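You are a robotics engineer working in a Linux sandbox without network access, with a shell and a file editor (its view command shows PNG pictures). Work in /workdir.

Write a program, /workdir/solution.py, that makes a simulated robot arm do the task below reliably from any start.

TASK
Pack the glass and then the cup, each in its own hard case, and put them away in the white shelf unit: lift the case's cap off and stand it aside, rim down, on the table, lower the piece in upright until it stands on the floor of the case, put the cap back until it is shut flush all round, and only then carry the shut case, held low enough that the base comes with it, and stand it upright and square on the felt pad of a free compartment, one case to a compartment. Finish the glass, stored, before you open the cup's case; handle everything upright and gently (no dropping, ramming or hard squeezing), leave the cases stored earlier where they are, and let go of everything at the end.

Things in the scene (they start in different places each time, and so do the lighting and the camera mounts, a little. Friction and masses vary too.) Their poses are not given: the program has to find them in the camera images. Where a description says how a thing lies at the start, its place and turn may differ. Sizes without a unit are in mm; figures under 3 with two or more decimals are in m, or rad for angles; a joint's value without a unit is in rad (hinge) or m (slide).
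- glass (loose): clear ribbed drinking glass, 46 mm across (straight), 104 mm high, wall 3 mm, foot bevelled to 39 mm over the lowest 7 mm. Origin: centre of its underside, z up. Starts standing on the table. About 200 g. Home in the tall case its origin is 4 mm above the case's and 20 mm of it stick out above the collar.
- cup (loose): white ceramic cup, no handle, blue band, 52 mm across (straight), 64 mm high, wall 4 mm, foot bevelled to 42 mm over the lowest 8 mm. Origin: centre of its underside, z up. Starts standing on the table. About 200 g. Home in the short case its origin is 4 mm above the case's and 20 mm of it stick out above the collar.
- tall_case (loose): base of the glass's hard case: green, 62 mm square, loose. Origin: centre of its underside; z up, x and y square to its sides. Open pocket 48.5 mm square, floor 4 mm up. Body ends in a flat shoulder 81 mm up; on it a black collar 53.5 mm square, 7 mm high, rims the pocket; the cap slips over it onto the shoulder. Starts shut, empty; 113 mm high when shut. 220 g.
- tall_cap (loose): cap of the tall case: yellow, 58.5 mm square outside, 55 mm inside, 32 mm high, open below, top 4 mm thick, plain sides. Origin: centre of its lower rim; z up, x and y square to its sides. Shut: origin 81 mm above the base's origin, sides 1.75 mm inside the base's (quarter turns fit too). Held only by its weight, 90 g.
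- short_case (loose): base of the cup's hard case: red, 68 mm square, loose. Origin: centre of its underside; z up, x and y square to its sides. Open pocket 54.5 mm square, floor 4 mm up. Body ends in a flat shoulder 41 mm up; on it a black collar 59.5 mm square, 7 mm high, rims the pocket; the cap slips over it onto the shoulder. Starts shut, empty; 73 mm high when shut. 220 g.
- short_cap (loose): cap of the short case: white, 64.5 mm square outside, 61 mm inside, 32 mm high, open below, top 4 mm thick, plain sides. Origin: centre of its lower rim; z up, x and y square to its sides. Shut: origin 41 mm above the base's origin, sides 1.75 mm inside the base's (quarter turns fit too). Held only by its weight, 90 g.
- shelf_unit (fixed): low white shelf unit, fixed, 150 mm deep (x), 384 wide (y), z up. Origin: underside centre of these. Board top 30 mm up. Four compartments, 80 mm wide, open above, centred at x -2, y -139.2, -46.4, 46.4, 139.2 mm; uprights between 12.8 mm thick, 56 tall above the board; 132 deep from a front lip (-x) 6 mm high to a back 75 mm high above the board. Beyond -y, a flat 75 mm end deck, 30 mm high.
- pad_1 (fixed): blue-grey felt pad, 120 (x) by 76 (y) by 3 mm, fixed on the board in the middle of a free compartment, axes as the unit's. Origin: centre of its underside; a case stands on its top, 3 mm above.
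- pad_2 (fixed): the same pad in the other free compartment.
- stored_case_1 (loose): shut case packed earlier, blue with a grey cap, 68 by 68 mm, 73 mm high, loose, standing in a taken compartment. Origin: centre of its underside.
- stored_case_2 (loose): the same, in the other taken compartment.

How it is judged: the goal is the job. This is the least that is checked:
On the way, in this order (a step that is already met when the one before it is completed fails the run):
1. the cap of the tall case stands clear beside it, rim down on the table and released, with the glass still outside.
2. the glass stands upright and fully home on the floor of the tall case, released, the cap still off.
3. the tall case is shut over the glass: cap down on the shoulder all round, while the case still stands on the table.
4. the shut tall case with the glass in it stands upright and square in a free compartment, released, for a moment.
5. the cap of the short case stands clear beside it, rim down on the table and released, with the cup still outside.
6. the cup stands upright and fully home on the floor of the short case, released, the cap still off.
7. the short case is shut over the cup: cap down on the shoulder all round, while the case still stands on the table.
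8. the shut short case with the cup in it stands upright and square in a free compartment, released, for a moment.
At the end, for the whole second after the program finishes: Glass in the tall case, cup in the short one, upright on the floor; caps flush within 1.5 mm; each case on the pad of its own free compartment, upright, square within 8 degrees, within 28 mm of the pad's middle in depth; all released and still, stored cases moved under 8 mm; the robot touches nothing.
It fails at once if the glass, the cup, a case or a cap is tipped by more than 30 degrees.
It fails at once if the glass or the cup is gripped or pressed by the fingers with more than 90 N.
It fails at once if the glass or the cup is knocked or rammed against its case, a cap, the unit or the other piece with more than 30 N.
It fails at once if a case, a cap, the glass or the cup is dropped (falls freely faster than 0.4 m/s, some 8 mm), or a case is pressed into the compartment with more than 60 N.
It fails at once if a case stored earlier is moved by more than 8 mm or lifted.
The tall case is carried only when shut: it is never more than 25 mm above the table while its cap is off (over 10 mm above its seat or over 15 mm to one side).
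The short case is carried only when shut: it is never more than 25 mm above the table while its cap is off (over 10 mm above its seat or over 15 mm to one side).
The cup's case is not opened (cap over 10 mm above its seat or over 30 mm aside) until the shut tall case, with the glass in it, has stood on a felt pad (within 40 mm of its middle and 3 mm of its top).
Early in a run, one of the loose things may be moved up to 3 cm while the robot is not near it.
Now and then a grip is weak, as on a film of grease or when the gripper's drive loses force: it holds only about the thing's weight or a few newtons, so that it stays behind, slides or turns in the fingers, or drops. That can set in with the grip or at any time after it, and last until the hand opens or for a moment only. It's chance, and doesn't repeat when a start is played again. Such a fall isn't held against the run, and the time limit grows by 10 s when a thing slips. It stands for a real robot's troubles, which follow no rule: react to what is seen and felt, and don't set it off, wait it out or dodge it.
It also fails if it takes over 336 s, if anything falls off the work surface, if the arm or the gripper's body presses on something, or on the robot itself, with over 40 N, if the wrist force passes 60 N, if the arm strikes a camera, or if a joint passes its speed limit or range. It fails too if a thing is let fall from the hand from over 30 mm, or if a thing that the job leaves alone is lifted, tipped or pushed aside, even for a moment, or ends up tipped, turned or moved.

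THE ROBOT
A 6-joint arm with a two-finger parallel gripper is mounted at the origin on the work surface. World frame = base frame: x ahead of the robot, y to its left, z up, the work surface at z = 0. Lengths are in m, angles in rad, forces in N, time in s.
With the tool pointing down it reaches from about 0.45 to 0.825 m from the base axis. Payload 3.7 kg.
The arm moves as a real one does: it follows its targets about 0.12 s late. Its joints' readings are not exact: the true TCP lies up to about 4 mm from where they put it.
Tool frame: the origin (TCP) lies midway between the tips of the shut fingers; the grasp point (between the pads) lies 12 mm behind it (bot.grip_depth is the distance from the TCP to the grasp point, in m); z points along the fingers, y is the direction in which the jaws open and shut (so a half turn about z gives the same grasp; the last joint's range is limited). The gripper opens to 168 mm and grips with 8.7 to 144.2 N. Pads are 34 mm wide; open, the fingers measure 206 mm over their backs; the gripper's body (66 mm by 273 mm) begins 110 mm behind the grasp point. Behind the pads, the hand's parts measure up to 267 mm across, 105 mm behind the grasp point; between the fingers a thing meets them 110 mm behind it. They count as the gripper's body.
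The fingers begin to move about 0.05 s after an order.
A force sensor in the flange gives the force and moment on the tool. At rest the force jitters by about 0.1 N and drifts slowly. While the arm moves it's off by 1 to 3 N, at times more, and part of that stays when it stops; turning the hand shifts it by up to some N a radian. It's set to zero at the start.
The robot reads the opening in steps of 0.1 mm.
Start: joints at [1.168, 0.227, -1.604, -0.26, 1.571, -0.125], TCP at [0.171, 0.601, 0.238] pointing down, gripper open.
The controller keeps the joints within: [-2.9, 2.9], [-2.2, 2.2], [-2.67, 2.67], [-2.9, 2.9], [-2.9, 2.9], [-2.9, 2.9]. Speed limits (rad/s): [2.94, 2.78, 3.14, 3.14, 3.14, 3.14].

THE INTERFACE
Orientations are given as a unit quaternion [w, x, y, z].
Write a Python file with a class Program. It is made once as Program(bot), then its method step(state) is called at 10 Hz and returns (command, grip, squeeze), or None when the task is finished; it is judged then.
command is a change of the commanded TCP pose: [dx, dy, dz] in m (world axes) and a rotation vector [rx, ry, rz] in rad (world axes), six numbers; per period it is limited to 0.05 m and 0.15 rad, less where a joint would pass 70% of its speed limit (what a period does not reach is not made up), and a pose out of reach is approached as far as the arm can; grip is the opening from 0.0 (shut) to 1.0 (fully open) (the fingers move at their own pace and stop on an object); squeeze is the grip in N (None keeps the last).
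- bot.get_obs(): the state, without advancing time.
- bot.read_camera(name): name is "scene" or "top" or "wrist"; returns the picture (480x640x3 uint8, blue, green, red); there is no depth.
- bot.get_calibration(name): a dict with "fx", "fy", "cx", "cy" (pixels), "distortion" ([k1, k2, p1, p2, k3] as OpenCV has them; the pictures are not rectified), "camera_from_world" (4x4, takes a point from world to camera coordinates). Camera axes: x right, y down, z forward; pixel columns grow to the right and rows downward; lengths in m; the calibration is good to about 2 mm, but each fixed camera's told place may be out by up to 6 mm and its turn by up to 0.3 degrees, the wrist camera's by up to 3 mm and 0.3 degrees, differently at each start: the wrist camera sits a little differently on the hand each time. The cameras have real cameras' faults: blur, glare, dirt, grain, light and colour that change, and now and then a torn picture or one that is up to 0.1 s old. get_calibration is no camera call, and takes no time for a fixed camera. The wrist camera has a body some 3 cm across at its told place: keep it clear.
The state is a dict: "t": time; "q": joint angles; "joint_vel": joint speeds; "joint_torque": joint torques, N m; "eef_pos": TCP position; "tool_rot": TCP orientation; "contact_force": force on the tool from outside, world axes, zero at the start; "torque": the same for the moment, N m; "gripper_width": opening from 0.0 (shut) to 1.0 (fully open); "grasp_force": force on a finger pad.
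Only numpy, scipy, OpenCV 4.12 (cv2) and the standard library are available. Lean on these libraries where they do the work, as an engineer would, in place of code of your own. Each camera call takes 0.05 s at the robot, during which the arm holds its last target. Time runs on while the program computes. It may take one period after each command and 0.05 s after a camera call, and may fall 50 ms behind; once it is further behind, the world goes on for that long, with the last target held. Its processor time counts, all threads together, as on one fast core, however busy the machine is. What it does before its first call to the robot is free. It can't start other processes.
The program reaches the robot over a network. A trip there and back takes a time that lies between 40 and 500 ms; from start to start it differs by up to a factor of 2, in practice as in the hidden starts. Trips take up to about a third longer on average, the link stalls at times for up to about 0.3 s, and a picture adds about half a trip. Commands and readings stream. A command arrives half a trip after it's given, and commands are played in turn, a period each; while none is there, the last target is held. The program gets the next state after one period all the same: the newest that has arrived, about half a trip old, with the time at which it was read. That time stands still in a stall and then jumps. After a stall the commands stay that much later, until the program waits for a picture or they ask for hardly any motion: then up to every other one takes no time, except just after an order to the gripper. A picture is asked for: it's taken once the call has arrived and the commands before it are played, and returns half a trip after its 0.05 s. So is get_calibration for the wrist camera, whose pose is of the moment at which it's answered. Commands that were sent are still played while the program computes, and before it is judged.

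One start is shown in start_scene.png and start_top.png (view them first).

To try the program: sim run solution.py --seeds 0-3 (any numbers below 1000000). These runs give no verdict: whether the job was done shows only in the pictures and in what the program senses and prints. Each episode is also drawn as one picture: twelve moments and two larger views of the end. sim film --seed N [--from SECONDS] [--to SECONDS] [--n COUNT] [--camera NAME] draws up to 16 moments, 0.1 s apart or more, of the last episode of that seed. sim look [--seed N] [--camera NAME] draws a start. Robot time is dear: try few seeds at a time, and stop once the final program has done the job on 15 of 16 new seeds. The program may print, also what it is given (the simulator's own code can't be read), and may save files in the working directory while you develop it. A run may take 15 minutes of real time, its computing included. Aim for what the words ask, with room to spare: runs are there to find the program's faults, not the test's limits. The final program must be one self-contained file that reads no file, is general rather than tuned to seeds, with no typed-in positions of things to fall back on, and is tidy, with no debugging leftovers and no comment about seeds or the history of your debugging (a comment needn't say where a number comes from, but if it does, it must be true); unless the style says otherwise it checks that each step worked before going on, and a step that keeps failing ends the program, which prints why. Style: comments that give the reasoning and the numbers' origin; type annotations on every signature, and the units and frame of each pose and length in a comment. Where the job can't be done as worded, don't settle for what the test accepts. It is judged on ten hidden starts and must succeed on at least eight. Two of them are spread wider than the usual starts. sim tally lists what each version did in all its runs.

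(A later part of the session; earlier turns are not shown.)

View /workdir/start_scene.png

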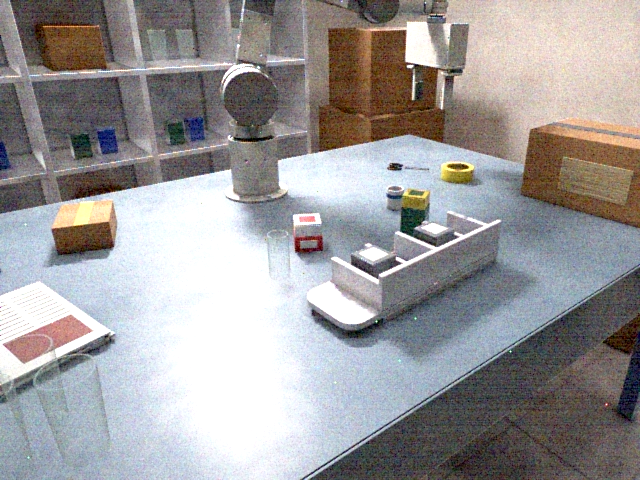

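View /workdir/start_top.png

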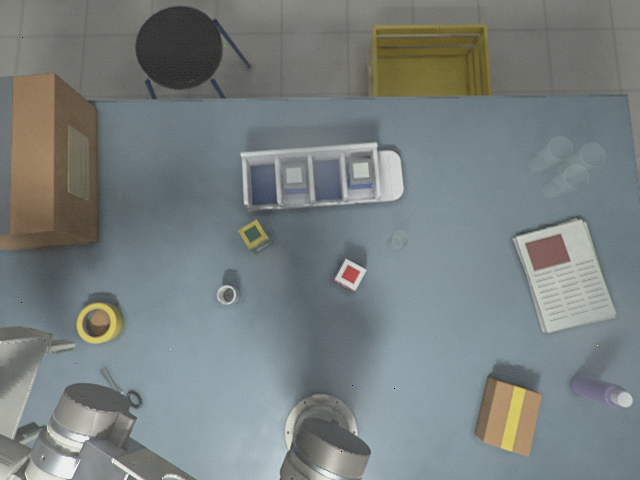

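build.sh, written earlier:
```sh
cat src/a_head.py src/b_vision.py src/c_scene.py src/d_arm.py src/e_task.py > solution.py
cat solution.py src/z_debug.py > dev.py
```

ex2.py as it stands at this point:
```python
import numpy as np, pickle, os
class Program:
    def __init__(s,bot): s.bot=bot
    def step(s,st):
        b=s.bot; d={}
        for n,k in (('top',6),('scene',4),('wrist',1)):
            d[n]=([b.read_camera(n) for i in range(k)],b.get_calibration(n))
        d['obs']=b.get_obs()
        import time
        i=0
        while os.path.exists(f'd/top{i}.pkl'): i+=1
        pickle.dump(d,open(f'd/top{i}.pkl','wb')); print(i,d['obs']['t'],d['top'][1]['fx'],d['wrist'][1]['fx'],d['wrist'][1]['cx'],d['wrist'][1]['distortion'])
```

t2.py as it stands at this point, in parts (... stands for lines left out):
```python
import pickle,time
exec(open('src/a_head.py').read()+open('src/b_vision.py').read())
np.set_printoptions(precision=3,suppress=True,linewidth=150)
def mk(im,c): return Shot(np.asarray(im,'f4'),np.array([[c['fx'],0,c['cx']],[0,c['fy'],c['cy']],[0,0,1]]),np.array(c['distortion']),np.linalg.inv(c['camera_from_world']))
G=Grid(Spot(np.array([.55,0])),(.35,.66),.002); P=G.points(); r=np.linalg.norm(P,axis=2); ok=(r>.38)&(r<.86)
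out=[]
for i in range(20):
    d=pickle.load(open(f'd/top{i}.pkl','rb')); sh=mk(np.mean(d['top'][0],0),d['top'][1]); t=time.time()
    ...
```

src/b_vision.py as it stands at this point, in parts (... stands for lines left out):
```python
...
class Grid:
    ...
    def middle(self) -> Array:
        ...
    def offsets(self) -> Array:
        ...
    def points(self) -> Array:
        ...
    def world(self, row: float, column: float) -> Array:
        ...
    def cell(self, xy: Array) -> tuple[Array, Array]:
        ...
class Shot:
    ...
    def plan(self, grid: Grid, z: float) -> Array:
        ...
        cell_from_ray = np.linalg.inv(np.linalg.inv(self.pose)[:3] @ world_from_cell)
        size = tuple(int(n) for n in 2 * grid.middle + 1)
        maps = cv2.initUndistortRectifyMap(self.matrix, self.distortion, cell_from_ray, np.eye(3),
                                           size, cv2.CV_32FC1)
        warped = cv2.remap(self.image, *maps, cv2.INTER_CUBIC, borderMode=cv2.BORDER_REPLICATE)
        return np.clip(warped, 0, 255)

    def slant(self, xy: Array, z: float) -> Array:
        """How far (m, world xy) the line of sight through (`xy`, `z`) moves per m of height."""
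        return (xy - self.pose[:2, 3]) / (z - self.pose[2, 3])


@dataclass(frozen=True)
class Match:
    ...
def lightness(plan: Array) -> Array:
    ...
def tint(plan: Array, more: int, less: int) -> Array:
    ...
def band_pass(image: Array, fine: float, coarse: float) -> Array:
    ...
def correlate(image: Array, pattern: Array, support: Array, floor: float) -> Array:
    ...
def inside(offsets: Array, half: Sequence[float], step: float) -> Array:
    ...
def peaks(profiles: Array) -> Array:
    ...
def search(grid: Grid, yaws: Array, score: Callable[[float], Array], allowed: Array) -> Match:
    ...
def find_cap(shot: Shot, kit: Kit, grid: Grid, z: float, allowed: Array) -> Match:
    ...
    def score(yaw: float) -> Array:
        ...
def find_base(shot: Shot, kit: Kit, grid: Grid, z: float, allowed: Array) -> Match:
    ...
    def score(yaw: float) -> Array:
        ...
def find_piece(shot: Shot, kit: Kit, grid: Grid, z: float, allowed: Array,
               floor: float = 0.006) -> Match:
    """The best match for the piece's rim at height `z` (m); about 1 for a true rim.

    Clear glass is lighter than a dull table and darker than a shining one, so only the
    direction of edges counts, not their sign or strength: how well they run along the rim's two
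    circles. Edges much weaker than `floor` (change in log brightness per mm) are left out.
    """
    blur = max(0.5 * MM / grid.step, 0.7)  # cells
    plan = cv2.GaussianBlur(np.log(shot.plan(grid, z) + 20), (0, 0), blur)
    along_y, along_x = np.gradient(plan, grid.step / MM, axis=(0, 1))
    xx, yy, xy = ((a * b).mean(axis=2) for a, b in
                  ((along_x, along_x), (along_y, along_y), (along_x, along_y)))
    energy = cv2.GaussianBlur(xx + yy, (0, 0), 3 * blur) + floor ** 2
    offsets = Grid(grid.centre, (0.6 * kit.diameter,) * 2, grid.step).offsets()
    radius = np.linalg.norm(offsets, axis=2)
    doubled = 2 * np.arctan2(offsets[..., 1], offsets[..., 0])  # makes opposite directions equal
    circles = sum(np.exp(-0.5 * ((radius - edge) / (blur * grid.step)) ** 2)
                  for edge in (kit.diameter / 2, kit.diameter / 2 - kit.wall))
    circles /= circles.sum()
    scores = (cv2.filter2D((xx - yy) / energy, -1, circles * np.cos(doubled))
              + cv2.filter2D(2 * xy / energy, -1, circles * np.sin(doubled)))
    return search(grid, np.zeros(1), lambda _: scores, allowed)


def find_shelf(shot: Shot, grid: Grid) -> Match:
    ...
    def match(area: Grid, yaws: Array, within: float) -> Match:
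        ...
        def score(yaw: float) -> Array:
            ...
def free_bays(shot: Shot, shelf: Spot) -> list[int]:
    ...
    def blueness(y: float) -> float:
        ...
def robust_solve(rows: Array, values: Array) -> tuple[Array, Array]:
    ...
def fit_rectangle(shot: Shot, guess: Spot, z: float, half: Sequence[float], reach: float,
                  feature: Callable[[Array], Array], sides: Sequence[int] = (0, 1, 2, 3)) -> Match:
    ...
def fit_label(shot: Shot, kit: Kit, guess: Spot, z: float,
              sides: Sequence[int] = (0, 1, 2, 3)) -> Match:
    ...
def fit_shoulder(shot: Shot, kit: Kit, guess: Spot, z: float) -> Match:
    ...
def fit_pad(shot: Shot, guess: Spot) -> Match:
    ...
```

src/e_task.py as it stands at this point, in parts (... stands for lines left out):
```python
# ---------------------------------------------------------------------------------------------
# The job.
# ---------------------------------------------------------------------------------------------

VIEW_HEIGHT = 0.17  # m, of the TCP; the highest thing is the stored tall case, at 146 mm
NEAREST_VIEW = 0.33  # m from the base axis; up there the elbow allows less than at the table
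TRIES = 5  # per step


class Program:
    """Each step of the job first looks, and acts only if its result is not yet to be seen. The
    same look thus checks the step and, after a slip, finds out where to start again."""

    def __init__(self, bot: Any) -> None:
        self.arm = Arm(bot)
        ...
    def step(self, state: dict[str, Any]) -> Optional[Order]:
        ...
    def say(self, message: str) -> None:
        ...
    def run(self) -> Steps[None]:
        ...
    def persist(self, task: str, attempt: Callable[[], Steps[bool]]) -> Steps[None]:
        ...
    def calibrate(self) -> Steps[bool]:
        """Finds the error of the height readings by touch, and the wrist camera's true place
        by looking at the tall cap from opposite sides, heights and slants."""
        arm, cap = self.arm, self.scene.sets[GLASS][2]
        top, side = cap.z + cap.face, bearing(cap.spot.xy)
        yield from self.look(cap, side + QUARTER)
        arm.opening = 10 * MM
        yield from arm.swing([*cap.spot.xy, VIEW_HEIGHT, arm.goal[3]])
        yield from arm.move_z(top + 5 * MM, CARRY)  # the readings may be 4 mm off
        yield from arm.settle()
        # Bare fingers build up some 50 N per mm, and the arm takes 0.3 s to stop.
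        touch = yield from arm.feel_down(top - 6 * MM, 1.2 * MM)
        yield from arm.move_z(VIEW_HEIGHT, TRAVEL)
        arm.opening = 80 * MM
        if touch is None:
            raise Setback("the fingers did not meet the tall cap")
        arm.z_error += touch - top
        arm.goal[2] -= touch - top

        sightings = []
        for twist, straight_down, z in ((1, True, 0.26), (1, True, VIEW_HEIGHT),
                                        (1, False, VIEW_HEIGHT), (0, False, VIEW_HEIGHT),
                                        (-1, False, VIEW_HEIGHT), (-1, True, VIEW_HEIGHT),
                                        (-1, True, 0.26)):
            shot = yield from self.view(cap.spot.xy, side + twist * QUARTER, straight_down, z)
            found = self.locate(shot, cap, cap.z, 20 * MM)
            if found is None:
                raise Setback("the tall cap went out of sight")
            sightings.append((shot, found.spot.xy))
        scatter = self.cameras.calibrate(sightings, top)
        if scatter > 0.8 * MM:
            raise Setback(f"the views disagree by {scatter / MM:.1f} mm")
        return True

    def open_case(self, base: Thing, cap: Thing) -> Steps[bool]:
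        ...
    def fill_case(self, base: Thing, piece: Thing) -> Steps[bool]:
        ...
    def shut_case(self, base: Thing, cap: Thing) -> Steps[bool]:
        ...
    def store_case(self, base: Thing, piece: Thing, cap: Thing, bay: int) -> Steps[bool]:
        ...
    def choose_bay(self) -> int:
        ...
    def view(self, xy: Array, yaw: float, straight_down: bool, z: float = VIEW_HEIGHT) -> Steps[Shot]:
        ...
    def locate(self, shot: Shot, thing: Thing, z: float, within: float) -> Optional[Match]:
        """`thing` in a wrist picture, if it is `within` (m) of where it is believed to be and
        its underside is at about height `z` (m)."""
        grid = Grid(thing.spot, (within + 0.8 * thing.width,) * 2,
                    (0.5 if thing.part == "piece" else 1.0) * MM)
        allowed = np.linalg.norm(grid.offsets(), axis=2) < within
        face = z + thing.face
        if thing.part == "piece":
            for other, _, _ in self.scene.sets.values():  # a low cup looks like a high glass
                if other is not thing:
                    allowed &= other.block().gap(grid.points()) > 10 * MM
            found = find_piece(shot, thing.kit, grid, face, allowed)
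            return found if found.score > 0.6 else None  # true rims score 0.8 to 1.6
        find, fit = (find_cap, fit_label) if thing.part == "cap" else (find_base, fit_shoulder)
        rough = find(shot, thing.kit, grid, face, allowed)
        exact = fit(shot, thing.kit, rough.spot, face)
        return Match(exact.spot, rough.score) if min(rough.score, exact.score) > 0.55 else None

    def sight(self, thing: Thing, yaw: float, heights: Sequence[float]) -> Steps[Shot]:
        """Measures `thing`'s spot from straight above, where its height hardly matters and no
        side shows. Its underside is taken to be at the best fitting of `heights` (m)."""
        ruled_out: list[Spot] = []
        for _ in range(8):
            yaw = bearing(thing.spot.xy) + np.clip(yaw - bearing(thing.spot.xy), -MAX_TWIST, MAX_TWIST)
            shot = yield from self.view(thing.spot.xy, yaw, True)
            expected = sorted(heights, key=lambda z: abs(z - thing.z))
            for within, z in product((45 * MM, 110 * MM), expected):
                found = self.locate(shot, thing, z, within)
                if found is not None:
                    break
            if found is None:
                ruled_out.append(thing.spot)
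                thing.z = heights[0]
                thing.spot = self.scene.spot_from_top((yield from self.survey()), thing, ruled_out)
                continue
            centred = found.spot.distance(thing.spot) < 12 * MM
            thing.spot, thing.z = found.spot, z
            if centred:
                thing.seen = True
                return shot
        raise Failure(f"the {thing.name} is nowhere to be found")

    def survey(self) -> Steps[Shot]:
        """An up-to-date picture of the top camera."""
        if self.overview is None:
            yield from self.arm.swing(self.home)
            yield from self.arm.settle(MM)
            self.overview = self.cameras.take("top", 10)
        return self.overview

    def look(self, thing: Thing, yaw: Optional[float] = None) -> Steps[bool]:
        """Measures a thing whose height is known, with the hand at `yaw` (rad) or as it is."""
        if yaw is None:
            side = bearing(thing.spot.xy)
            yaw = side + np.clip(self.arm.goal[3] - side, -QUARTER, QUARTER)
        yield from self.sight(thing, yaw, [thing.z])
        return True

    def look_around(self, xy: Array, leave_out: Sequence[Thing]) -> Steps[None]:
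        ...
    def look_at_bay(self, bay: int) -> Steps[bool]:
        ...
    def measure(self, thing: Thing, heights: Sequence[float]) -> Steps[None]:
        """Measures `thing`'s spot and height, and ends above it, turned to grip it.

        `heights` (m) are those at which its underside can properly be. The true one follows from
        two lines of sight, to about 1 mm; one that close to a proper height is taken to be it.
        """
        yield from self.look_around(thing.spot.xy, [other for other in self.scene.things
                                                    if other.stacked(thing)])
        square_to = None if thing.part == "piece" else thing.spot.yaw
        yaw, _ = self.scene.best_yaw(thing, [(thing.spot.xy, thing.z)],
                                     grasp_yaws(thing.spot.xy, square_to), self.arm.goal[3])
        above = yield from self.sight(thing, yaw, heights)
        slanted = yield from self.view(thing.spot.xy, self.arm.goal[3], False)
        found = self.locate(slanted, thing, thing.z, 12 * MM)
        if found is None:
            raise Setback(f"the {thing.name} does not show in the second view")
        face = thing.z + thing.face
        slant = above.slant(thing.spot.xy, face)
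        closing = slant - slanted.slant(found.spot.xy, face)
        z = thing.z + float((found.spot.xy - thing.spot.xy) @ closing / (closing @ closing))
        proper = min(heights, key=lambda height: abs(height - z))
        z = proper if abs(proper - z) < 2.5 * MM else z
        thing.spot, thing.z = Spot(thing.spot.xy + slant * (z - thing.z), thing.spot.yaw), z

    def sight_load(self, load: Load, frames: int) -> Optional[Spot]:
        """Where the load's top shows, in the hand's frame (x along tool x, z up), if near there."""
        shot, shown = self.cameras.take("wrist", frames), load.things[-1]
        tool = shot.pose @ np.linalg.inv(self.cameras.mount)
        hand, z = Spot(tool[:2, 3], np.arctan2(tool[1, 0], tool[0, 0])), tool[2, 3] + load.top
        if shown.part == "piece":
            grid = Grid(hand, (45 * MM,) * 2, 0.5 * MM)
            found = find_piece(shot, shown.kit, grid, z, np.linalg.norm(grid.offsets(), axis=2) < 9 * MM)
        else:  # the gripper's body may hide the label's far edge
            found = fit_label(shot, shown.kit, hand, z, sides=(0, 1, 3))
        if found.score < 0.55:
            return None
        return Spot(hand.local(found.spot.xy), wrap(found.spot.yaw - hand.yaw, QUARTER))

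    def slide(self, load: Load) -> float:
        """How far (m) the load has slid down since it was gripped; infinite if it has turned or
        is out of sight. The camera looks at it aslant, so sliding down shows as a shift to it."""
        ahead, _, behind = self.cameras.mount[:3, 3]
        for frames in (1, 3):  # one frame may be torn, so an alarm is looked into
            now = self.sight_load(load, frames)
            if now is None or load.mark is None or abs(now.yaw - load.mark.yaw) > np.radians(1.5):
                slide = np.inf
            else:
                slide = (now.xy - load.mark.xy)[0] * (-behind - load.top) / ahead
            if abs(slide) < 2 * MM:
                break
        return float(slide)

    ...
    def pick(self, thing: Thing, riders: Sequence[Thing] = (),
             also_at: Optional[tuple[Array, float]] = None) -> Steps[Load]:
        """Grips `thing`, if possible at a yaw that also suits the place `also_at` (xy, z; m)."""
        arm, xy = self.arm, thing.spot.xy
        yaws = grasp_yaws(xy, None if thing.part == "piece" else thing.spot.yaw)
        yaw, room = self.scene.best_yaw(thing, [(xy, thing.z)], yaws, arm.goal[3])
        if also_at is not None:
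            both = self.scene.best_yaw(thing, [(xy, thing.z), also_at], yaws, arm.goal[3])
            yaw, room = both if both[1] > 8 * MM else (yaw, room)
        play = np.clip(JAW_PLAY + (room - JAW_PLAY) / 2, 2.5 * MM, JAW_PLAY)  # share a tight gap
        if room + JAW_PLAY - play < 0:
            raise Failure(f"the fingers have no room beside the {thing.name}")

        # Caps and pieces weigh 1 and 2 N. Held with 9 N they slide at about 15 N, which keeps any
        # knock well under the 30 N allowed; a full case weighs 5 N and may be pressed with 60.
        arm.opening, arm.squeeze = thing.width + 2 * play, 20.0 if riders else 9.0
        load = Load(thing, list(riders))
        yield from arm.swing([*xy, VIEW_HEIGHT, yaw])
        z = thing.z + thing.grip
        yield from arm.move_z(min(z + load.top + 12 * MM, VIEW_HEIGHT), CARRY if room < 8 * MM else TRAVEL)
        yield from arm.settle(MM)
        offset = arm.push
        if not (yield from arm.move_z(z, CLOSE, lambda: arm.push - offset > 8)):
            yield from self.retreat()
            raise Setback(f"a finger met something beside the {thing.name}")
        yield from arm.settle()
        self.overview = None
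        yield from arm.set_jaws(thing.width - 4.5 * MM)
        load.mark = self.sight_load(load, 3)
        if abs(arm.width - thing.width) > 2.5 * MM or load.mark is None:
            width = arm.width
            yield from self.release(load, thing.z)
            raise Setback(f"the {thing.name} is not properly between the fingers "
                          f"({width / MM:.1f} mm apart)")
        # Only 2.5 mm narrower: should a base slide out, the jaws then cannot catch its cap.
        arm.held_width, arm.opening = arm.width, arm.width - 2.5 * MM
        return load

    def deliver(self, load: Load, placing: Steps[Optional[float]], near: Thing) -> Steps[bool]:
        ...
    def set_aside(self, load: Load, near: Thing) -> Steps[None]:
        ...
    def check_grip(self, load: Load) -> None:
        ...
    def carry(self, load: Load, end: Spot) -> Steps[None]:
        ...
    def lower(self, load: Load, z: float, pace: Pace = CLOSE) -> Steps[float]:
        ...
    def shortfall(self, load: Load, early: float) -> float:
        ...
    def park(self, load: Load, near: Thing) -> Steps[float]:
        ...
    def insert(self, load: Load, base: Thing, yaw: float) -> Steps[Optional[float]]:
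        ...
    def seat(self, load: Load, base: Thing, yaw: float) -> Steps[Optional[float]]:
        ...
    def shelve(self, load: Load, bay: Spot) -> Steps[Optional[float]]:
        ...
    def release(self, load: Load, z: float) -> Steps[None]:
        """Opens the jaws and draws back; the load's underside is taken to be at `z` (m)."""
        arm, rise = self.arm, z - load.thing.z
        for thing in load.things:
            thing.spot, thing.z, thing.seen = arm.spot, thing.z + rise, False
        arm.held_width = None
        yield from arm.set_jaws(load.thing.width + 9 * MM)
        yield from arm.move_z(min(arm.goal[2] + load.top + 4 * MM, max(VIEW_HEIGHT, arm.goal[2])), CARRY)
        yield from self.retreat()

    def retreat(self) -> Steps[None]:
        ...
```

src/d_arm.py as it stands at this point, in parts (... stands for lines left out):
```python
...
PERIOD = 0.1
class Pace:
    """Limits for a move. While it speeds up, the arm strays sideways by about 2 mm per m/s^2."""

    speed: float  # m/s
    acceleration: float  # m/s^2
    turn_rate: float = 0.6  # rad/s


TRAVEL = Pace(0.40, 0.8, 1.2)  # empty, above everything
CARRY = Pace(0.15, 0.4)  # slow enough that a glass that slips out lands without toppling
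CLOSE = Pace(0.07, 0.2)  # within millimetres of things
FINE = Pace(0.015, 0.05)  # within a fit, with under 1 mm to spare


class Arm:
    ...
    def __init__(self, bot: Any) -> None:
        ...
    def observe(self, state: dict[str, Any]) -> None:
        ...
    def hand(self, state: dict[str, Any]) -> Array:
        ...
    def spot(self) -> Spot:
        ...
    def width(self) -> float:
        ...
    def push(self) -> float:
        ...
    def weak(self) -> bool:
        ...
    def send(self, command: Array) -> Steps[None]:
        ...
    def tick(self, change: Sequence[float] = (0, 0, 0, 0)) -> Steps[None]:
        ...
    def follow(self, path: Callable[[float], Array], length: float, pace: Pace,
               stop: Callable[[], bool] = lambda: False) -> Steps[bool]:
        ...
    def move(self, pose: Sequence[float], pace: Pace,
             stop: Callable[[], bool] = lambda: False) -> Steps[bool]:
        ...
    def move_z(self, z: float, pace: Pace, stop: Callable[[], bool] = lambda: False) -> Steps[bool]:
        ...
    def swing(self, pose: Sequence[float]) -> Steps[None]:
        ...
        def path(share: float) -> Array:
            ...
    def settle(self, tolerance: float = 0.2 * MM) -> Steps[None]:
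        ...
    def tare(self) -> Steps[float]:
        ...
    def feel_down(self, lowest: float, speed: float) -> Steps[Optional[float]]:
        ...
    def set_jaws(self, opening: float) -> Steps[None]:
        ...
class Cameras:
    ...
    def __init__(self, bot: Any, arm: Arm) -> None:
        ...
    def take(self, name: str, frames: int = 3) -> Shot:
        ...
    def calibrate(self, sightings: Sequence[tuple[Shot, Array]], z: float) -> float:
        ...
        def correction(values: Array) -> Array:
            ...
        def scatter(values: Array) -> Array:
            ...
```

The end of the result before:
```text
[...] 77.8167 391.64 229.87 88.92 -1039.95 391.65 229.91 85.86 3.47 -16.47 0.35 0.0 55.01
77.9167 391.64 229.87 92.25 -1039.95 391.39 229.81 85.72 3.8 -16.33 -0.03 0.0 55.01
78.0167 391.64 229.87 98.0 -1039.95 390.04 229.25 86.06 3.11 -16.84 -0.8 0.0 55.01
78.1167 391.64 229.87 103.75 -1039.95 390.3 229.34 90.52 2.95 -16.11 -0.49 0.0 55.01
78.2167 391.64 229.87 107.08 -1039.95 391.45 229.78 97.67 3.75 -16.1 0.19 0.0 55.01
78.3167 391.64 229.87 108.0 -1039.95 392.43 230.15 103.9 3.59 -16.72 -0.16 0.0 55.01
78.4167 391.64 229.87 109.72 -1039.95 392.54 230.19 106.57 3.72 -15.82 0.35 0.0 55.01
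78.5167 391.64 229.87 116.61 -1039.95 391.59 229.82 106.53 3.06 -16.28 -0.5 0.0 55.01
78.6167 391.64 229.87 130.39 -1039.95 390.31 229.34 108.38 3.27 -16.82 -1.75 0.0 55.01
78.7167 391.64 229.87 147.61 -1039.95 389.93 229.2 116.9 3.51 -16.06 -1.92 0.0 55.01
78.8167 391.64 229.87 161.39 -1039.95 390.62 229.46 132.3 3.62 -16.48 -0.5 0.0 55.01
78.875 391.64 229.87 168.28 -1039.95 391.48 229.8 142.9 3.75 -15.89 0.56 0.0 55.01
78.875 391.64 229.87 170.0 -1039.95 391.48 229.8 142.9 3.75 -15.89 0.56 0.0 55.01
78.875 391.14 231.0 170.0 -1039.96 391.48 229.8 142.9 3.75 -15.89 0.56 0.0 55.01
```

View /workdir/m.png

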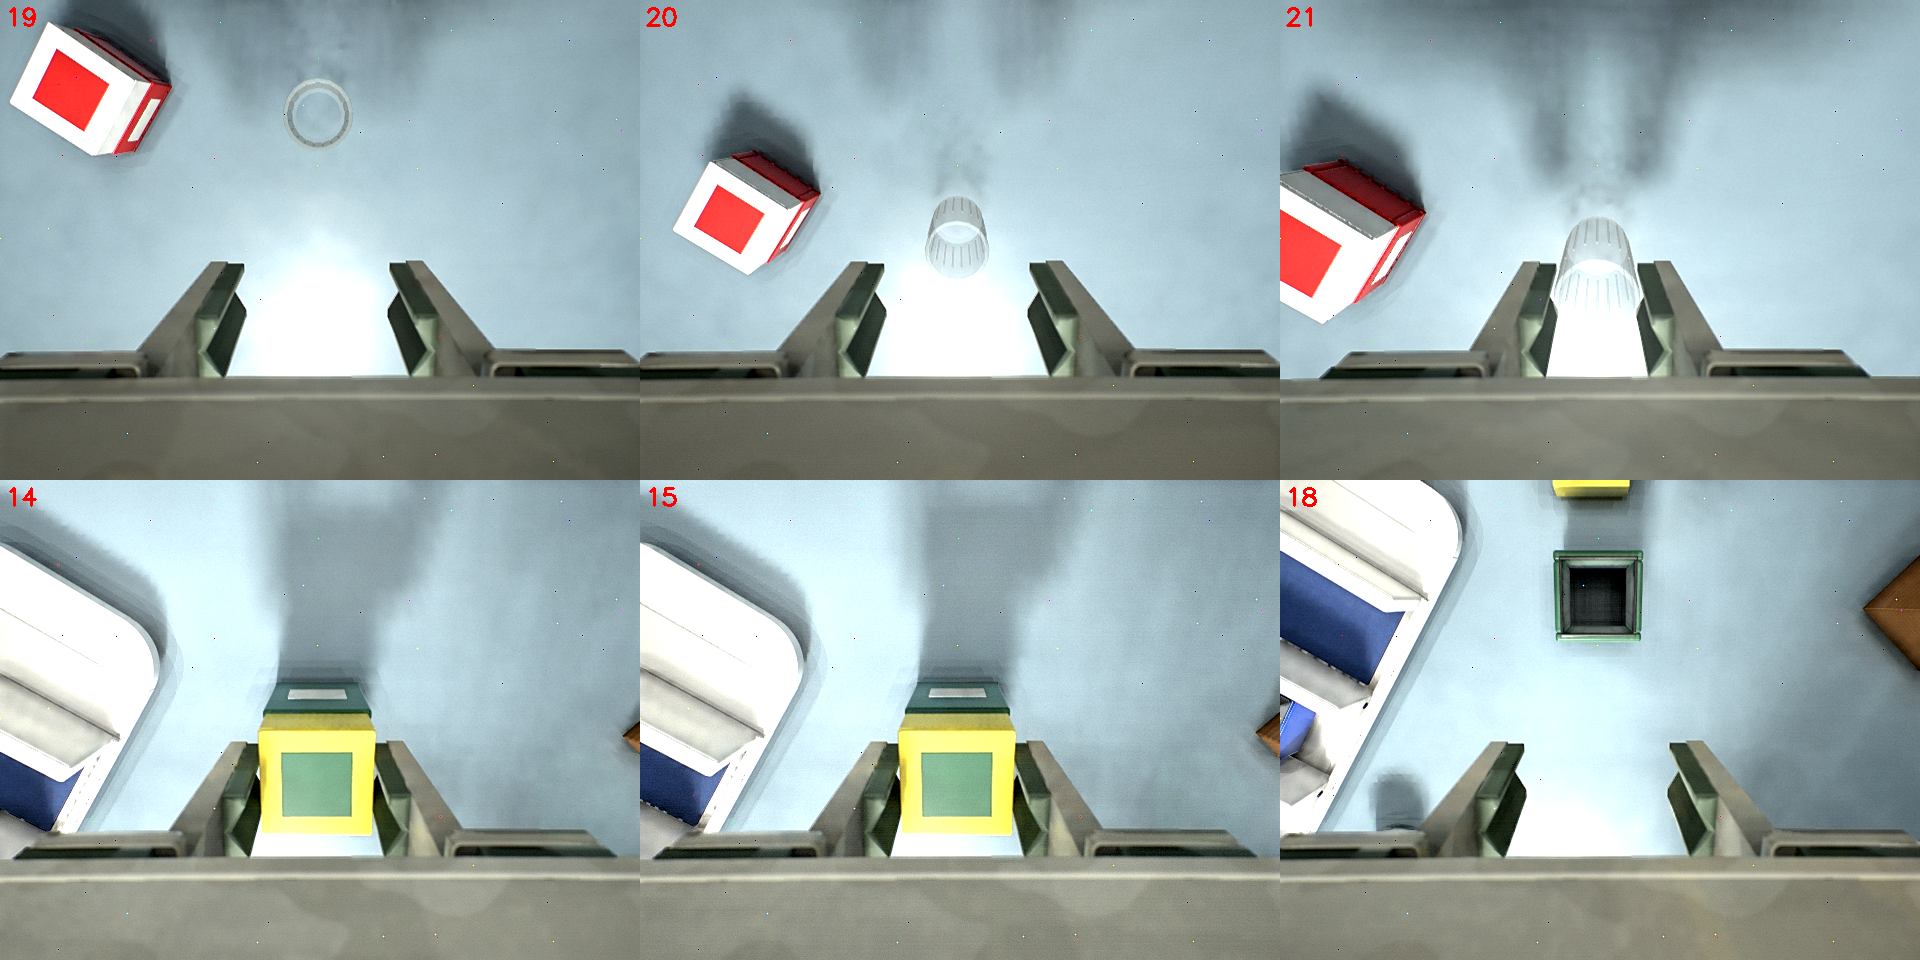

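```bash
cd /workdir; cat > t6.py <<'E'
import pickle,time
exec(open('solution.py').read())
np.set_printoptions(precision=2,suppress=True,linewidth=200)
def mk(im,c): return Shot(np.asarray(im,'f4'),np.array([[c['fx'],0,c['cx']],[0,c['fy'],c['cy']],[0,0,1]]),np.array(c['distortion']),np.linalg.inv(c['camera_from_world']))
def sc(shot,kit,grid,z,floor,blur,eb):
    plan = cv2.GaussianBlur(np.log(shot.plan(grid, z) + 20), (0, 0), blur)
    along_y, along_x = np.gradient(plan, grid.step / MM, axis=(0, 1))
    xx, yy, xy = ((a * b).mean(axis=2) for a, b in ((along_x, along_x), (along_y, along_y), (along_x, along_y)))
    energy = cv2.GaussianBlur(xx + yy, (0, 0), eb * blur) + floor ** 2
    o = Grid(grid.centre, (0.6 * kit.diameter,) * 2, grid.step).offsets(); radius = np.linalg.norm(o, axis=2); a=np.arctan2(o[..., 1], o[..., 0])
    c = sum(np.exp(-0.5 * ((radius - edge) / (blur * grid.step)) ** 2) for edge in (kit.diameter / 2, kit.diameter / 2 - kit.wall))
    q=[]
    for k in range(4):
        w=c*np.maximum(np.cos(a-k*QUARTER),0)**2; w/=w.sum()
        q.append(cv2.filter2D((xx - yy) / energy, -1, w * np.cos(2*a))+ cv2.filter2D(2 * xy / energy, -1, w * np.sin(2*a)))
    return np.array(q)
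G=replace(TABLE,step=.0015); P=G.points()
truth={9:None,13:None}
for i in range(20):
    d=pickle.load(open(f'd/top{i}.pkl','rb')); sh=mk(np.mean(d['top'][0],0),d['top'][1]); S=Scene(sh)
    g=S.sets[GLASS][0]; r=np.linalg.norm(TABLE.points(),axis=2); al=(r>.37)&(r<.84)&(S.clutter>.03)
    for b in S.shelf_blocks()+[t.block() for t in S.things if t is not g]: al&=b.gap(TABLE.points())>.015
    al=al[TABLE.cell(P)]; tr=g.spot.xy
    if i in truth: tr=G.world(0,0)*0+({9:(.41,-.225),13:(.44,-.31)}[i])
    near=np.linalg.norm(P-tr,axis=2)<.04; row=[]
    for blur,eb,fl in ((.7,3,.002),(1.,3,.0015),(1.3,3,.001),(1.,6,.0015)):
        q=sc(sh,GLASS,G,.104,fl,blur,eb)
        for s in (q.mean(0),np.sort(q,0)[:2].mean(0)): row.append(s[al&near].max()/s[al&~near].max())
    print(i,np.array(row))
for n in (19,20,21):
    im,K,D,T=pickle.load(open(f'd/r0/{n}.pkl','rb')); sh=Shot(im.astype('f4'),K,D,T); g=Grid(Spot(np.array([.3916,.2299])),(.05,.05),.0005)
    q=sc(sh,GLASS,g,.104,.006,1,3); s=np.sort(q,0)[:2].mean(0); print(n,q.mean(0).max(),s.max(),np.unravel_index(s.argmax(),s.shape),q.mean(0)[100,100])
E
python3 t6.py
```

```text
0 [2.22 3.46 1.98 3.   1.79 2.75 2.1  3.29]
1 [1.35 1.41 1.44 1.46 1.52 1.47 2.08 2.07]
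2 [1.78 2.64 1.67 2.68 1.55 2.32 1.5  2.35]
3 [2.35 2.78 2.72 2.85 2.5  3.04 2.32 3.1 ]
4 [2.22 3.49 2.06 2.95 1.88 2.4  1.71 1.91]
5 [2.16 2.35 1.98 1.92 1.79 1.62 1.61 1.82]
6 [2.15 2.65 2.1  3.64 2.03 3.48 1.87 4.05]
7 [1.59 1.78 1.59 1.8  1.52 1.87 1.49 2.05]
8 [1.64 2.81 1.63 2.15 1.59 1.81 1.65 2.02]
9 [0.47 0.46 0.54 0.62 0.6  0.71 0.43 0.47]
10 [2.27 3.98 2.17 3.67 2.05 2.79 2.06 2.91]
11 [1.68 3.19 1.53 2.64 1.37 2.17 1.23 2.04]
12 [1.05 1.26 0.95 1.11 0.86 0.95 0.76 0.74]
13 [0.38 0.36 0.35 0.32 0.39 0.32 0.25 0.23]
14 [1.69 2.63 1.55 2.32 1.34 1.97 1.27 2.21]
15 [2.67 3.22 2.62 2.99 2.57 2.49 2.43 3.06]
16 [1.3  1.87 1.29 2.27 1.28 1.99 1.11 1.66]
17 [1.51 2.3  1.45 2.15 1.36 1.99 1.4  2.01]
18 [1.63 2.27 1.53 1.86 1.4  1.62 1.29 1.37]
19 [2.15 2.71 2.12 2.46 2.16 2.11 2.02 2.52]
19 1.181335 1.0409971 (np.int64(100), np.int64(100)) 1.181335
20 1.1673822 1.0659316 (np.int64(100), np.int64(100)) 1.1673822
21 0.503324 0.2970716 (np.int64(92), np.int64(104)) 0.42733043
```

```bash
cd /workdir; sed -i 's/9:(.41,-.225),13:(.44,-.31)/9:(.371,-.258),13:(.40,-.344)/; s/for i in range(20):/for i in (9,13):/' t6.py; python3 t6.py | head -2
python3 - <<'E'
def edit(f,pairs):
    s=open(f).read()
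    for a,b in pairs:
        assert s.count(a)==1,(s.count(a),a)
        s=s.replace(a,b)
    open(f,'w').write(s)
s=open('src/b_vision.py').read()
a=s.index("    doubled = 2 * np.arctan2"); b=s.index("    return search(grid, np.zeros(1)")
edit('src/b_vision.py',[(s[a:b],'''    angle = np.arctan2(offsets[..., 1], offsets[..., 0])
    circles = sum(np.exp(-0.5 * ((radius - edge) / (blur * grid.step)) ** 2)
                  for edge in (kit.diameter / 2, kit.diameter / 2 - kit.wall))
    quarters = []
    for side in range(4):
        arc = circles * np.maximum(np.cos(angle - side * QUARTER), 0) ** 2
        arc /= arc.sum()
        # Doubling the angles makes opposite directions equal.
        quarters.append(cv2.filter2D((xx - yy) / energy, -1, arc * np.cos(2 * angle))
                        + cv2.filter2D(2 * xy / energy, -1, arc * np.sin(2 * angle)))
    # The two weakest quarters decide, since a round shadow has half a ring to show.
    scores = np.sort(quarters, axis=0)[:2].mean(axis=0)
'''),
('''    def slant(''','''    def glares(self, xy: Array) -> bool:
        """Whether the table around world `xy` (m) is washed out, which would hide a rim."""
        patch = self.plan(Grid(Spot(xy), (50 * MM,) * 2, 2 * MM), 0.08)
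        return bool(np.mean(patch.min(axis=2) > 235) > 0.2)

    def slant(''')])
s=open('src/e_task.py').read()
a=s.index("    def sight(self"); b=s.index("    def survey(")
a2=s.index("        above = yield from self.sight(thing"); b2=s.index("        proper = min(heights")
edit('src/e_task.py',[(s[a:b],'''    def sight(self, thing: Thing, yaw: float, heights: Sequence[float],
              wanted: int) -> Steps[list[tuple[Shot, Spot]]]:
        """Finds `thing` from `wanted` viewpoints, and enters it as it shows from the first. Its
        underside is taken to be at the first of `heights` (m) that fits, nearest first.

        The first view is from straight above, where its height hardly matters and no side shows,
        the second is with the TCP above it, and the others are for getting out of glare.
        """
        ruled_out: list[Spot] = []
        for _ in range(8):
            side = bearing(thing.spot.xy)
            twist = np.clip(yaw - side, -MAX_TWIST, MAX_TWIST)
            others = [(wrap(twist + change, 4.0), False) for change in (1.33, -1.33)]
            sightings: list[tuple[Shot, Spot]] = []
            for twist, straight_down in [(twist, True), (twist, False), *others]:
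                aim = thing.spot
                shot = yield from self.view(aim.xy, side + twist, straight_down)
                guesses = [(12 * MM, thing.z)] if sightings else product(
                    (45 * MM, 110 * MM), sorted(heights, key=lambda z: abs(z - thing.z)))
                found, z = next(((match, z) for within, z in guesses
                                 if (match := self.locate(shot, thing, z, within))), (None, 0.0))
                if found is None:
                    if sightings or (thing.part == "piece" and shot.glares(aim.xy)):
                        continue
                    break
                if not sightings:
                    thing.spot, thing.z = found.spot, z
                    if found.spot.distance(aim) > 15 * MM:
                        break  # too far off the middle to be exact: aim again
                sightings.append((shot, found.spot))
                if len(sightings) == wanted:
                    thing.seen = True
                    return sightings
            if sightings:
                raise Setback(f"the {thing.name} shows from one side only")
            if thing.spot is aim:
                ruled_out.append(aim)
                thing.z = heights[0]
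                thing.spot = self.scene.spot_from_top((yield from self.survey()), thing, ruled_out)
        raise Failure(f"the {thing.name} is nowhere to be found")

'''),
(s[a2:b2],'''        (first, spot), (second, other) = yield from self.sight(thing, yaw, heights, 2)
        face = thing.z + thing.face
        slant = first.slant(spot.xy, face)
        closing = slant - second.slant(other.xy, face)
        z = thing.z + float((other.xy - spot.xy) @ closing / (closing @ closing))
'''),
("yield from self.sight(thing, yaw, [thing.z])","yield from self.sight(thing, yaw, [thing.z], 1)"),
("return found if found.score > 0.6 else None  # true rims score 0.8 to 1.6","return found if found.score > RIM_SCORE else None"),
("TRIES = 5  # per step\n","TRIES = 5  # per step\nRIM_SCORE = 0.55  # true rims score about 1 in wrist pictures, anything else under 0.4\n"),
('''        if found.score < 0.55:
            return None''','''        if found.score < RIM_SCORE:
            return None'''),
('''        for frames in (1, 3):  # one frame may be torn, so an alarm is looked into
            now = self.sight_load(load, frames)
            if now is None or load.mark is None or abs''','''        for frames in (1, 3):  # one frame may be torn, so an alarm is looked into
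            now = self.sight_load(load, frames)
            if load.mark is None or (now is None and load.thing.part == "piece"):
                return 0.0  # glare hides it; the jaws will still tell if it leaves them
            if now is None or abs'''),
("        if abs(arm.width - thing.width) > 2.5 * MM or load.mark is None:","        if abs(arm.width - thing.width) > 2.5 * MM:"),
("                                        (1, False, VIEW_HEIGHT), (0, False, VIEW_HEIGHT),\n                                        (-1, False, VIEW_HEIGHT), (-1, True, VIEW_HEIGHT),\n                                        (-1, True, 0.26)):","                                        (1, True, 0.26), (-1, True, 0.26),\n                                        (-1, True, VIEW_HEIGHT), (-1, False, VIEW_HEIGHT)):"),
("((1, True, 0.26), (1, True, VIEW_HEIGHT),","((1, False, VIEW_HEIGHT), (1, True, VIEW_HEIGHT),"),
("        yield from arm.settle()\n        self.overview = None","        yield from arm.settle(0.3 * MM)\n        self.overview = None"),
("max(VIEW_HEIGHT, arm.goal[2])), CARRY)","max(VIEW_HEIGHT, arm.goal[2])), CLOSE)"),
])
edit('src/d_arm.py',[("TRAVEL = Pace(0.40, 0.8, 1.2)","TRAVEL = Pace(0.50, 1.0, 1.4)")])
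E
sh build.sh; time sim run dev.py --seeds 0; cat d/r1/log.txt
```

```text
9 [0.92 1.16 0.9  1.01 0.87 0.92 0.79 0.79]
13 [0.87 0.75 0.84 0.75 0.82 0.72 0.77 0.71]
seed 0: ran (316.13 s, 6.15 s of it while the program computed)
  peaks (forces smoothed over 0.04 s; joint_speed as a share of its limit): {'wrist_N': 11.31, 'joint_speed': 0.48}
  printed:
    dir d/r1
     142.9 s  setback in 'store the tall case': the tall case's base slipped: it has moved in the fingers
     162.7 s  setback in 'store the tall case': the tall case's base slipped: it has moved in the fingers
     314.3 s  both cases are packed and stored
seed 0 drawn, picture: /workdir/pics/film_27_0.png
1 run
   0.0 find_shelf #1  (582.46,-128.22,-7.00) 0.44
   0.0 find_cap #1 glass (363.80,-372.76,30.00) 0.94
   0.0 find_cap #1 cup (556.77,307.32,-10.00) 0.92
   0.0 find_piece #1 cup (437.37,-62.10,0.00) 0.82
   0.0 find_piece #1 glass (387.91,218.93,0.00) 1.08
   8.7 find_cap #2 glass (358.88,-375.45,30.00) 0.94
   8.7 fit_label #2 glass (358.93,-375.66,25.39) 1.00
  18.3 feel_down 3.95 above lowest
  19.9 find_cap #3 glass (357.93,-375.57,25.39) 0.96
  19.9 fit_label #3 glass (358.04,-375.70,25.54) 1.00
  21.6 find_cap #4 glass (358.62,-374.99,25.39) 0.98
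  21.6 fit_label #4 glass (358.71,-375.23,25.50) 1.00
  23.9 find_cap #5 glass (358.54,-374.84,25.39) 0.97
  23.9 fit_label #5 glass (358.61,-375.19,25.52) 1.00
  27.7 find_cap #6 glass (359.22,-372.50,25.39) 0.96
  27.7 fit_label #6 glass (359.30,-372.74,25.51) 1.00
  30.4 find_cap #7 glass (358.78,-372.74,25.39) 0.97
  30.4 fit_label #7 glass (358.92,-372.90,25.48) 1.00
  32.0 find_cap #8 glass (359.56,-371.98,25.39) 0.94
  32.0 fit_label #8 glass (359.60,-372.35,25.53) 1.00
  32.0 calibrate 0.12 zerr -2.05 [  92.86    0.85 -218.13]
  32.0 ## done: calibrate the hand
  34.8 fit_pad #9  (558.85,-268.61,-6.67) 0.91
  34.8 ## done: measure the shelf unit
  38.2 find_piece #10 glass (391.73,229.90,0.00) 1.06
  38.2 ## done: find the glass
  38.2 best_yaw tall case's cap -65 room 167
  43.1 find_cap #11 glass (358.89,-373.64,25.39) 0.97
  43.1 fit_label #11 glass (358.81,-373.79,25.56) 1.00
  45.4 find_cap #12 glass (358.88,-373.77,25.56) 0.96
  45.4 fit_label #12 glass (358.82,-374.01,25.42) 1.00
  45.4 measure tall case's cap (358.81,-373.79,25.56) z 81.0
  45.4 best_yaw tall case's cap -64 room 166
  49.5 fit_label #13 glass (358.89,-374.01,-64.34) 1.00
  49.5 sight_load tall case's cap (0.12,-0.10,0.10) w 58.4 f 9.0
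  49.5 best_yaw tall case's cap -64 room 48
  49.5 route [ 358.81 -373.79] [(110, [[410, -470]])]
  50.9 fit_label #14 glass (358.79,-373.86,-64.33) 1.00
  50.9 sight_load tall case's cap (0.15,-0.10,0.10) w 58.4 f 9.0
  50.9 slide 0.06
  56.8 feel_down 2.94 above lowest
  56.8 lower -0.06
  58.9 best_yaw tall case's cap -64 room 21
  60.6 find_cap #15 glass (410.58,-469.68,-64.44) 0.92
  60.6 fit_label #15 glass (410.35,-469.90,-64.65) 0.97
  62.9 find_cap #16 glass (410.58,-470.23,-64.65) 0.90
  62.9 fit_label #16 glass (410.39,-470.21,-64.41) 1.00
  62.9 measure tall case's cap (410.35,-469.90,-64.65) z 0.0
  65.3 find_base #17 glass (358.25,-372.86,25.56) 0.87
  65.3 fit_shoulder #17 glass (358.09,-372.52,25.53) 1.00
  65.3 ## done: open the tall case
  65.3 best_yaw glass -60 room 189
  69.1 find_piece #18 glass (391.72,229.68,0.00) 1.05
  71.5 find_piece #19 glass (391.78,229.67,0.00) 1.07
  71.5 measure glass (391.72,229.68,0.00) z 0.0
  71.5 best_yaw glass -60 room 189
  71.5 best_yaw glass -60 room 171
  74.6 find_piece #20 glass (393.87,226.32,-59.59) 0.24
  74.6 sight_load glass None w 46.0 f 9.0
  74.6 best_yaw glass -61 room 171
  74.6 route [391.72 229.68] [(22, [[410, 60]]), (86, [[410, -170], [400, -180]]), (22, [[360, -270]]), (110, [[358, -372]])]
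  75.6 find_piece #21 glass (393.89,226.29,-59.59) 0.24
  75.6 sight_load glass None w 46.0 f 9.0
  75.6 slide 0.00
  77.8 find_piece #22 glass (411.85,57.04,-60.05) 0.25
  77.8 sight_load glass None w 46.0 f 9.0
  77.8 slide 0.00
  83.6 find_piece #23 glass (360.27,-270.18,-60.88) 0.62
  83.6 sight_load glass (0.67,-0.17,0.00) w 46.0 f 9.0
  83.6 slide 0.00
  92.5 feel_down 3.08 above lowest
  92.5 lower 0.08
  94.3 best_yaw glass -61 room 171
  96.2 find_piece #24 glass (358.08,-372.72,-61.13) 0.92
  98.3 find_piece #25 glass (358.09,-373.26,-61.13) 0.83
  98.3 measure glass (358.08,-372.72,-61.13) z 4.0
  98.3 ## done: put the glass in
  98.3 best_yaw tall case's cap -65 room 48
  99.6 find_cap #26 glass (410.70,-469.80,-64.65) 0.93
  99.6 fit_label #26 glass (410.53,-469.85,-64.62) 1.00
 101.9 find_cap #27 glass (410.71,-470.15,-64.62) 0.90
 101.9 fit_label #27 glass (410.55,-470.12,-64.52) 1.00
 101.9 measure tall case's cap (410.53,-469.85,-64.62) z 0.0
 104.3 find_base #28 glass (358.16,-372.77,25.53) 0.86
 104.3 fit_shoulder #28 glass (358.10,-372.59,25.54) 1.00
 104.3 best_yaw tall case's cap -65 room 48
 104.3 best_yaw tall case's cap -65 room 48
 109.4 fit_label #29 glass (410.81,-470.62,-64.58) 1.00
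 109.4 sight_load tall case's cap (0.61,-0.11,0.03) w 58.4 f 9.0
 109.4 best_yaw tall case's cap -64 room 165
 109.4 route [ 410.53 -469.85] [(130, [[358, -372]])]
 110.2 fit_label #30 glass (410.52,-470.28,-64.57) 1.00
 110.2 sight_load tall case's cap (0.65,-0.11,0.04) w 58.4 f 9.0
 110.2 slide 0.07
 118.2 feel_down 3.5 above lowest
 120.0 best_yaw tall case's cap -64 room 165
 121.8 find_cap #31 glass (358.85,-373.45,-64.46) 0.97
 121.8 fit_label #31 glass (358.96,-373.41,-64.54) 1.00
 124.0 find_cap #32 glass (359.00,-373.33,-64.54) 0.96
 124.0 fit_label #32 glass (358.91,-373.56,-64.55) 1.00
 124.0 measure tall case's cap (358.96,-373.41,-64.54) z 81.0
 124.0 ## done: shut the tall case
 126.7 fit_pad #33  (558.91,-268.36,-6.72) 1.00
 126.7 best_yaw tall case's cap -65 room 165
 129.4 find_cap #34 glass (358.99,-373.38,-64.54) 0.98
 129.4 fit_label #34 glass (358.94,-373.39,-64.35) 1.00
 131.6 find_cap #35 glass (359.00,-373.31,-64.35) 0.96
 131.6 fit_label #35 glass (358.92,-373.54,-64.52) 1.00
 131.6 measure tall case's cap (358.94,-373.39,-64.35) z 81.0
 131.6 best_yaw tall case's base -64 room 80
 136.4 fit_label #36 glass (359.06,-373.62,-64.31) 1.00
 136.4 sight_load tall case's base (0.25,0.03,0.04) w 62.0 f 20.0
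 136.4 route [ 358.94 -373.39] [(58, [[410, -250]])]
 137.3 fit_label #37 glass (360.51,-376.43,-64.24) 1.00
 137.3 sight_load tall case's base (3.29,-0.02,0.11) w 62.0 f 14.2
 137.3 fit_label #38 glass (360.58,-376.59,-64.28) 1.00
 137.3 sight_load tall case's base (3.49,-0.02,0.07) w 62.0 f 14.2
 137.3 slide 5.81
 140.7 feel_down None above lowest
 140.7 lower 0.00
 142.9 ## setback in 'store the tall case': the tall case's base slipped: it has moved in the fingers
 147.0 fit_pad #39  (558.90,-268.41,-6.76) 1.00
 147.0 best_yaw tall case's cap -64 room 165
 149.7 find_cap #40 glass (358.93,-372.29,-64.35) 0.96
 149.7 fit_label #40 glass (358.96,-372.21,-64.33) 1.00
 152.0 find_cap #41 glass (359.00,-372.15,-64.33) 0.96
 152.0 fit_label #41 glass (358.93,-372.37,-64.50) 1.00
 152.0 measure tall case's cap (358.96,-372.21,-64.33) z 81.0
 152.0 best_yaw tall case's base -64 room 79
 156.1 fit_label #42 glass (358.93,-372.56,-64.34) 1.00
 156.1 sight_load tall case's base (0.24,-0.18,0.01) w 62.0 f 20.0
 156.1 route [ 358.96 -372.21] [(58, [[410, -250]])]
 157.2 fit_label #43 glass (360.26,-375.37,-64.35) 1.00
 157.2 sight_load tall case's base (3.25,-0.20,-0.00) w 62.0 f 20.0
 157.2 fit_label #44 glass (360.33,-375.51,-64.34) 1.00
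 157.2 sight_load tall case's base (3.43,-0.20,0.01) w 62.0 f 20.0
 157.2 slide 5.70
 160.5 feel_down None above lowest
 160.5 lower 0.00
 162.7 ## setback in 'store the tall case': the tall case's base slipped: it has moved in the fingers
 164.9 fit_pad #45  (558.92,-268.38,-6.76) 1.00
 164.9 best_yaw tall case's cap -64 room 165
 167.5 find_cap #46 glass (358.77,-371.16,-64.35) 0.96
 167.5 fit_label #46 glass (358.88,-371.04,-64.45) 1.00
 169.7 find_cap #47 glass (358.90,-370.97,-64.45) 0.96
 169.7 fit_label #47 glass (358.83,-371.22,-64.56) 1.00
 169.7 measure tall case's cap (358.88,-371.04,-64.45) z 81.0
 169.7 best_yaw tall case's base -64 room 79
 174.6 fit_label #48 glass (358.70,-371.45,-64.33) 1.00
 174.6 sight_load tall case's base (0.24,-0.30,0.13) w 62.0 f 20.0
 174.6 route [ 358.88 -371.04] [(58, [[410, -250]])]
 175.6 fit_label #49 glass (358.71,-371.48,-64.30) 1.00
 175.6 sight_load tall case's base (0.22,-0.30,0.16) w 62.0 f 20.0
 175.6 slide -0.04
 178.1 fit_label #50 glass (410.00,-250.98,-96.45) 1.00
 178.1 sight_load tall case's base (0.33,-0.25,0.11) w 62.0 f 20.0
 178.1 slide 0.16
 183.9 feel_down 2.84 above lowest
 183.9 lower -0.16
 186.0 best_yaw tall case's cap -97 room inf
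 188.2 find_cap #51 glass (555.69,-267.95,-96.76) 0.96
 188.2 fit_label #51 glass (555.68,-268.03,-96.72) 1.00
 192.6 find_cap #52 glass (555.70,-268.13,-96.72) 0.96
 192.6 fit_label #52 glass (555.65,-268.31,-96.81) 1.00
 192.6 measure tall case's cap (555.68,-268.03,-96.72) z 114.0
 192.6 ## done: store the tall case
 192.6 best_yaw short case's cap -10 room 182
 196.2 find_cap #53 cup (549.34,303.32,0.00) 0.93
 196.2 fit_label #53 cup (549.50,303.64,-4.46) 1.00
 198.5 find_cap #54 cup (549.78,303.56,-4.46) 0.98
 198.5 fit_label #54 cup (549.81,303.65,-4.47) 1.00
 198.5 measure short case's cap (549.50,303.64,-4.46) z 41.0
 198.5 best_yaw short case's cap -4 room 178
 203.5 fit_label #55 cup (550.21,303.64,-4.52) 0.92
 203.5 sight_load short case's cap (0.71,-0.01,-0.07) w 64.4 f 9.0
 203.5 best_yaw short case's cap -4 room 22
 203.5 route [549.5  303.64] [(70, [[550, 190]])]
 204.9 fit_label #56 cup (550.22,303.63,-4.53) 0.92
 204.9 sight_load short case's cap (0.72,-0.01,-0.07) w 64.4 f 9.0
 204.9 slide 0.02
 210.2 feel_down 3.2 above lowest
 210.2 lower 0.20
 212.3 best_yaw short case's cap -94 room 22
 214.9 find_cap #57 cup (551.10,190.34,-4.46) 0.97
 214.9 fit_label #57 cup (550.94,190.39,-4.72) 1.00
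 216.8 find_cap #58 cup (550.91,190.33,-4.72) 0.98
 216.8 fit_label #58 cup (550.72,190.33,-4.48) 1.00
 216.8 measure short case's cap (550.94,190.39,-4.72) z 0.0
 219.5 find_base #59 cup (549.44,303.78,-4.46) 0.95
 219.5 fit_shoulder #59 cup (549.36,303.81,-4.55) 1.00
 219.5 ## done: open the short case
 219.5 best_yaw cup -63 room 28
 222.9 find_piece #60 cup (431.32,-63.08,0.00) 0.97
 227.3 find_piece #61 cup (431.38,-63.08,0.00) 1.44
 227.3 measure cup (431.32,-63.08,0.00) z 0.0
 227.3 best_yaw cup -63 room 34
 227.3 best_yaw cup -63 room 34
 232.3 find_piece #62 cup (431.69,-63.61,-63.33) 0.95
 232.3 sight_load cup (0.58,-0.02,0.00) w 52.1 f 9.0
 232.3 best_yaw cup -61 room 196
 232.3 route [431.32 -63.08] [(22, [[450, 210], [460, 240]]), (70, [[549, 303]])]
 233.1 find_piece #63 cup (432.08,-63.75,-63.33) 0.92
 233.1 sight_load cup (0.61,-0.02,0.00) w 52.1 f 9.0
 233.1 slide 0.05
 236.8 find_piece #64 cup (459.82,239.09,-61.60) 0.80
 236.8 sight_load cup (0.95,-0.05,0.00) w 52.1 f 9.0
 236.8 slide 0.79
 244.8 feel_down 2.6 above lowest
 244.8 lower -0.40
 246.8 best_yaw cup -61 room 196
 249.0 find_piece #65 cup (549.87,304.08,-61.06) 0.95
 253.7 find_piece #66 cup (550.11,303.71,-61.06) 1.19
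 253.7 measure cup (549.87,304.08,-61.06) z 4.0
 253.7 ## done: put the cup in
 253.7 best_yaw short case's cap -95 room 62
 255.7 find_cap #67 cup (551.06,190.31,-4.72) 0.98
 255.7 fit_label #67 cup (550.93,190.33,-4.88) 1.00
 258.5 find_cap #68 cup (550.95,190.36,-4.88) 0.99
 258.5 fit_label #68 cup (550.87,190.43,-4.51) 1.00
 258.5 measure short case's cap (550.93,190.33,-4.88) z 0.0
 262.5 find_base #69 cup (549.63,303.68,-4.55) 0.92
 262.5 fit_shoulder #69 cup (549.54,303.59,-4.36) 0.97
 262.5 best_yaw short case's cap -95 room 61
 262.5 best_yaw short case's cap -95 room 61
 267.6 fit_label #70 cup (550.97,189.81,-94.77) 1.00
 267.6 sight_load short case's cap (0.54,-0.14,0.11) w 64.6 f 9.0
 267.6 best_yaw short case's cap -94 room 219
 267.6 route [550.93 190.33] [(90, [[549, 303]])]
 268.4 fit_label #71 cup (550.57,189.70,-94.71) 1.00
 268.4 sight_load short case's cap (0.56,-0.14,0.16) w 64.6 f 9.0
 268.4 slide 0.05
 275.7 feel_down 3.1 above lowest
 277.7 best_yaw short case's cap -94 room 219
 282.2 find_cap #72 cup (550.33,303.61,-94.36) 0.96
 282.2 fit_label #72 cup (550.10,303.64,-94.03) 1.00
 284.0 find_cap #73 cup (549.94,303.51,-94.03) 0.98
 284.0 fit_label #73 cup (549.80,303.49,-94.04) 1.00
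 284.0 measure short case's cap (550.10,303.64,-94.03) z 41.0
 284.0 ## done: shut the short case
 286.8 fit_pad #74  (591.32,7.29,-6.65) 1.00
 286.8 best_yaw short case's cap -94 room 220
 289.8 find_cap #75 cup (550.26,303.67,-94.03) 0.96
 289.8 fit_label #75 cup (550.05,303.68,-94.02) 1.00
 292.5 find_cap #76 cup (550.02,303.47,-94.02) 0.98
 292.5 fit_label #76 cup (549.91,303.50,-93.88) 1.00
 292.5 measure short case's cap (550.05,303.68,-94.02) z 41.0
 292.5 best_yaw short case's base -94 room 220
 298.3 fit_label #77 cup (549.99,303.09,-93.94) 1.00
 298.3 sight_load short case's base (0.41,0.10,0.09) w 68.0 f 20.0
 298.3 route [550.05 303.68] [(58, [[440, 50], [439, 24]])]
 299.1 fit_label #78 cup (550.43,303.54,-93.88) 1.00
 299.1 sight_load short case's base (0.46,0.01,0.14) w 68.0 f 20.0
 299.1 slide 0.09
 303.1 fit_label #79 cup (439.87,24.56,-96.74) 1.00
 303.1 sight_load short case's base (0.22,0.09,0.01) w 68.0 f 20.0
 303.1 slide -0.33
 309.1 feel_down 2.89 above lowest
 309.1 lower -0.11
 311.5 best_yaw short case's cap -97 room 13
 312.7 find_cap #80 cup (588.48,7.86,-96.65) 0.97
 312.7 fit_label #80 cup (588.34,7.90,-96.66) 1.00
 314.3 find_cap #81 cup (588.31,7.85,-96.66) 0.99
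 314.3 fit_label #81 cup (588.23,7.92,-96.57) 1.00
 314.3 measure short case's cap (588.34,7.90,-96.66) z 74.0
 314.3 ## done: store the short case
 314.3 ## both cases are packed and stored

real	6m41.789s
user	0m0.059s
sys	0m0.016s
```

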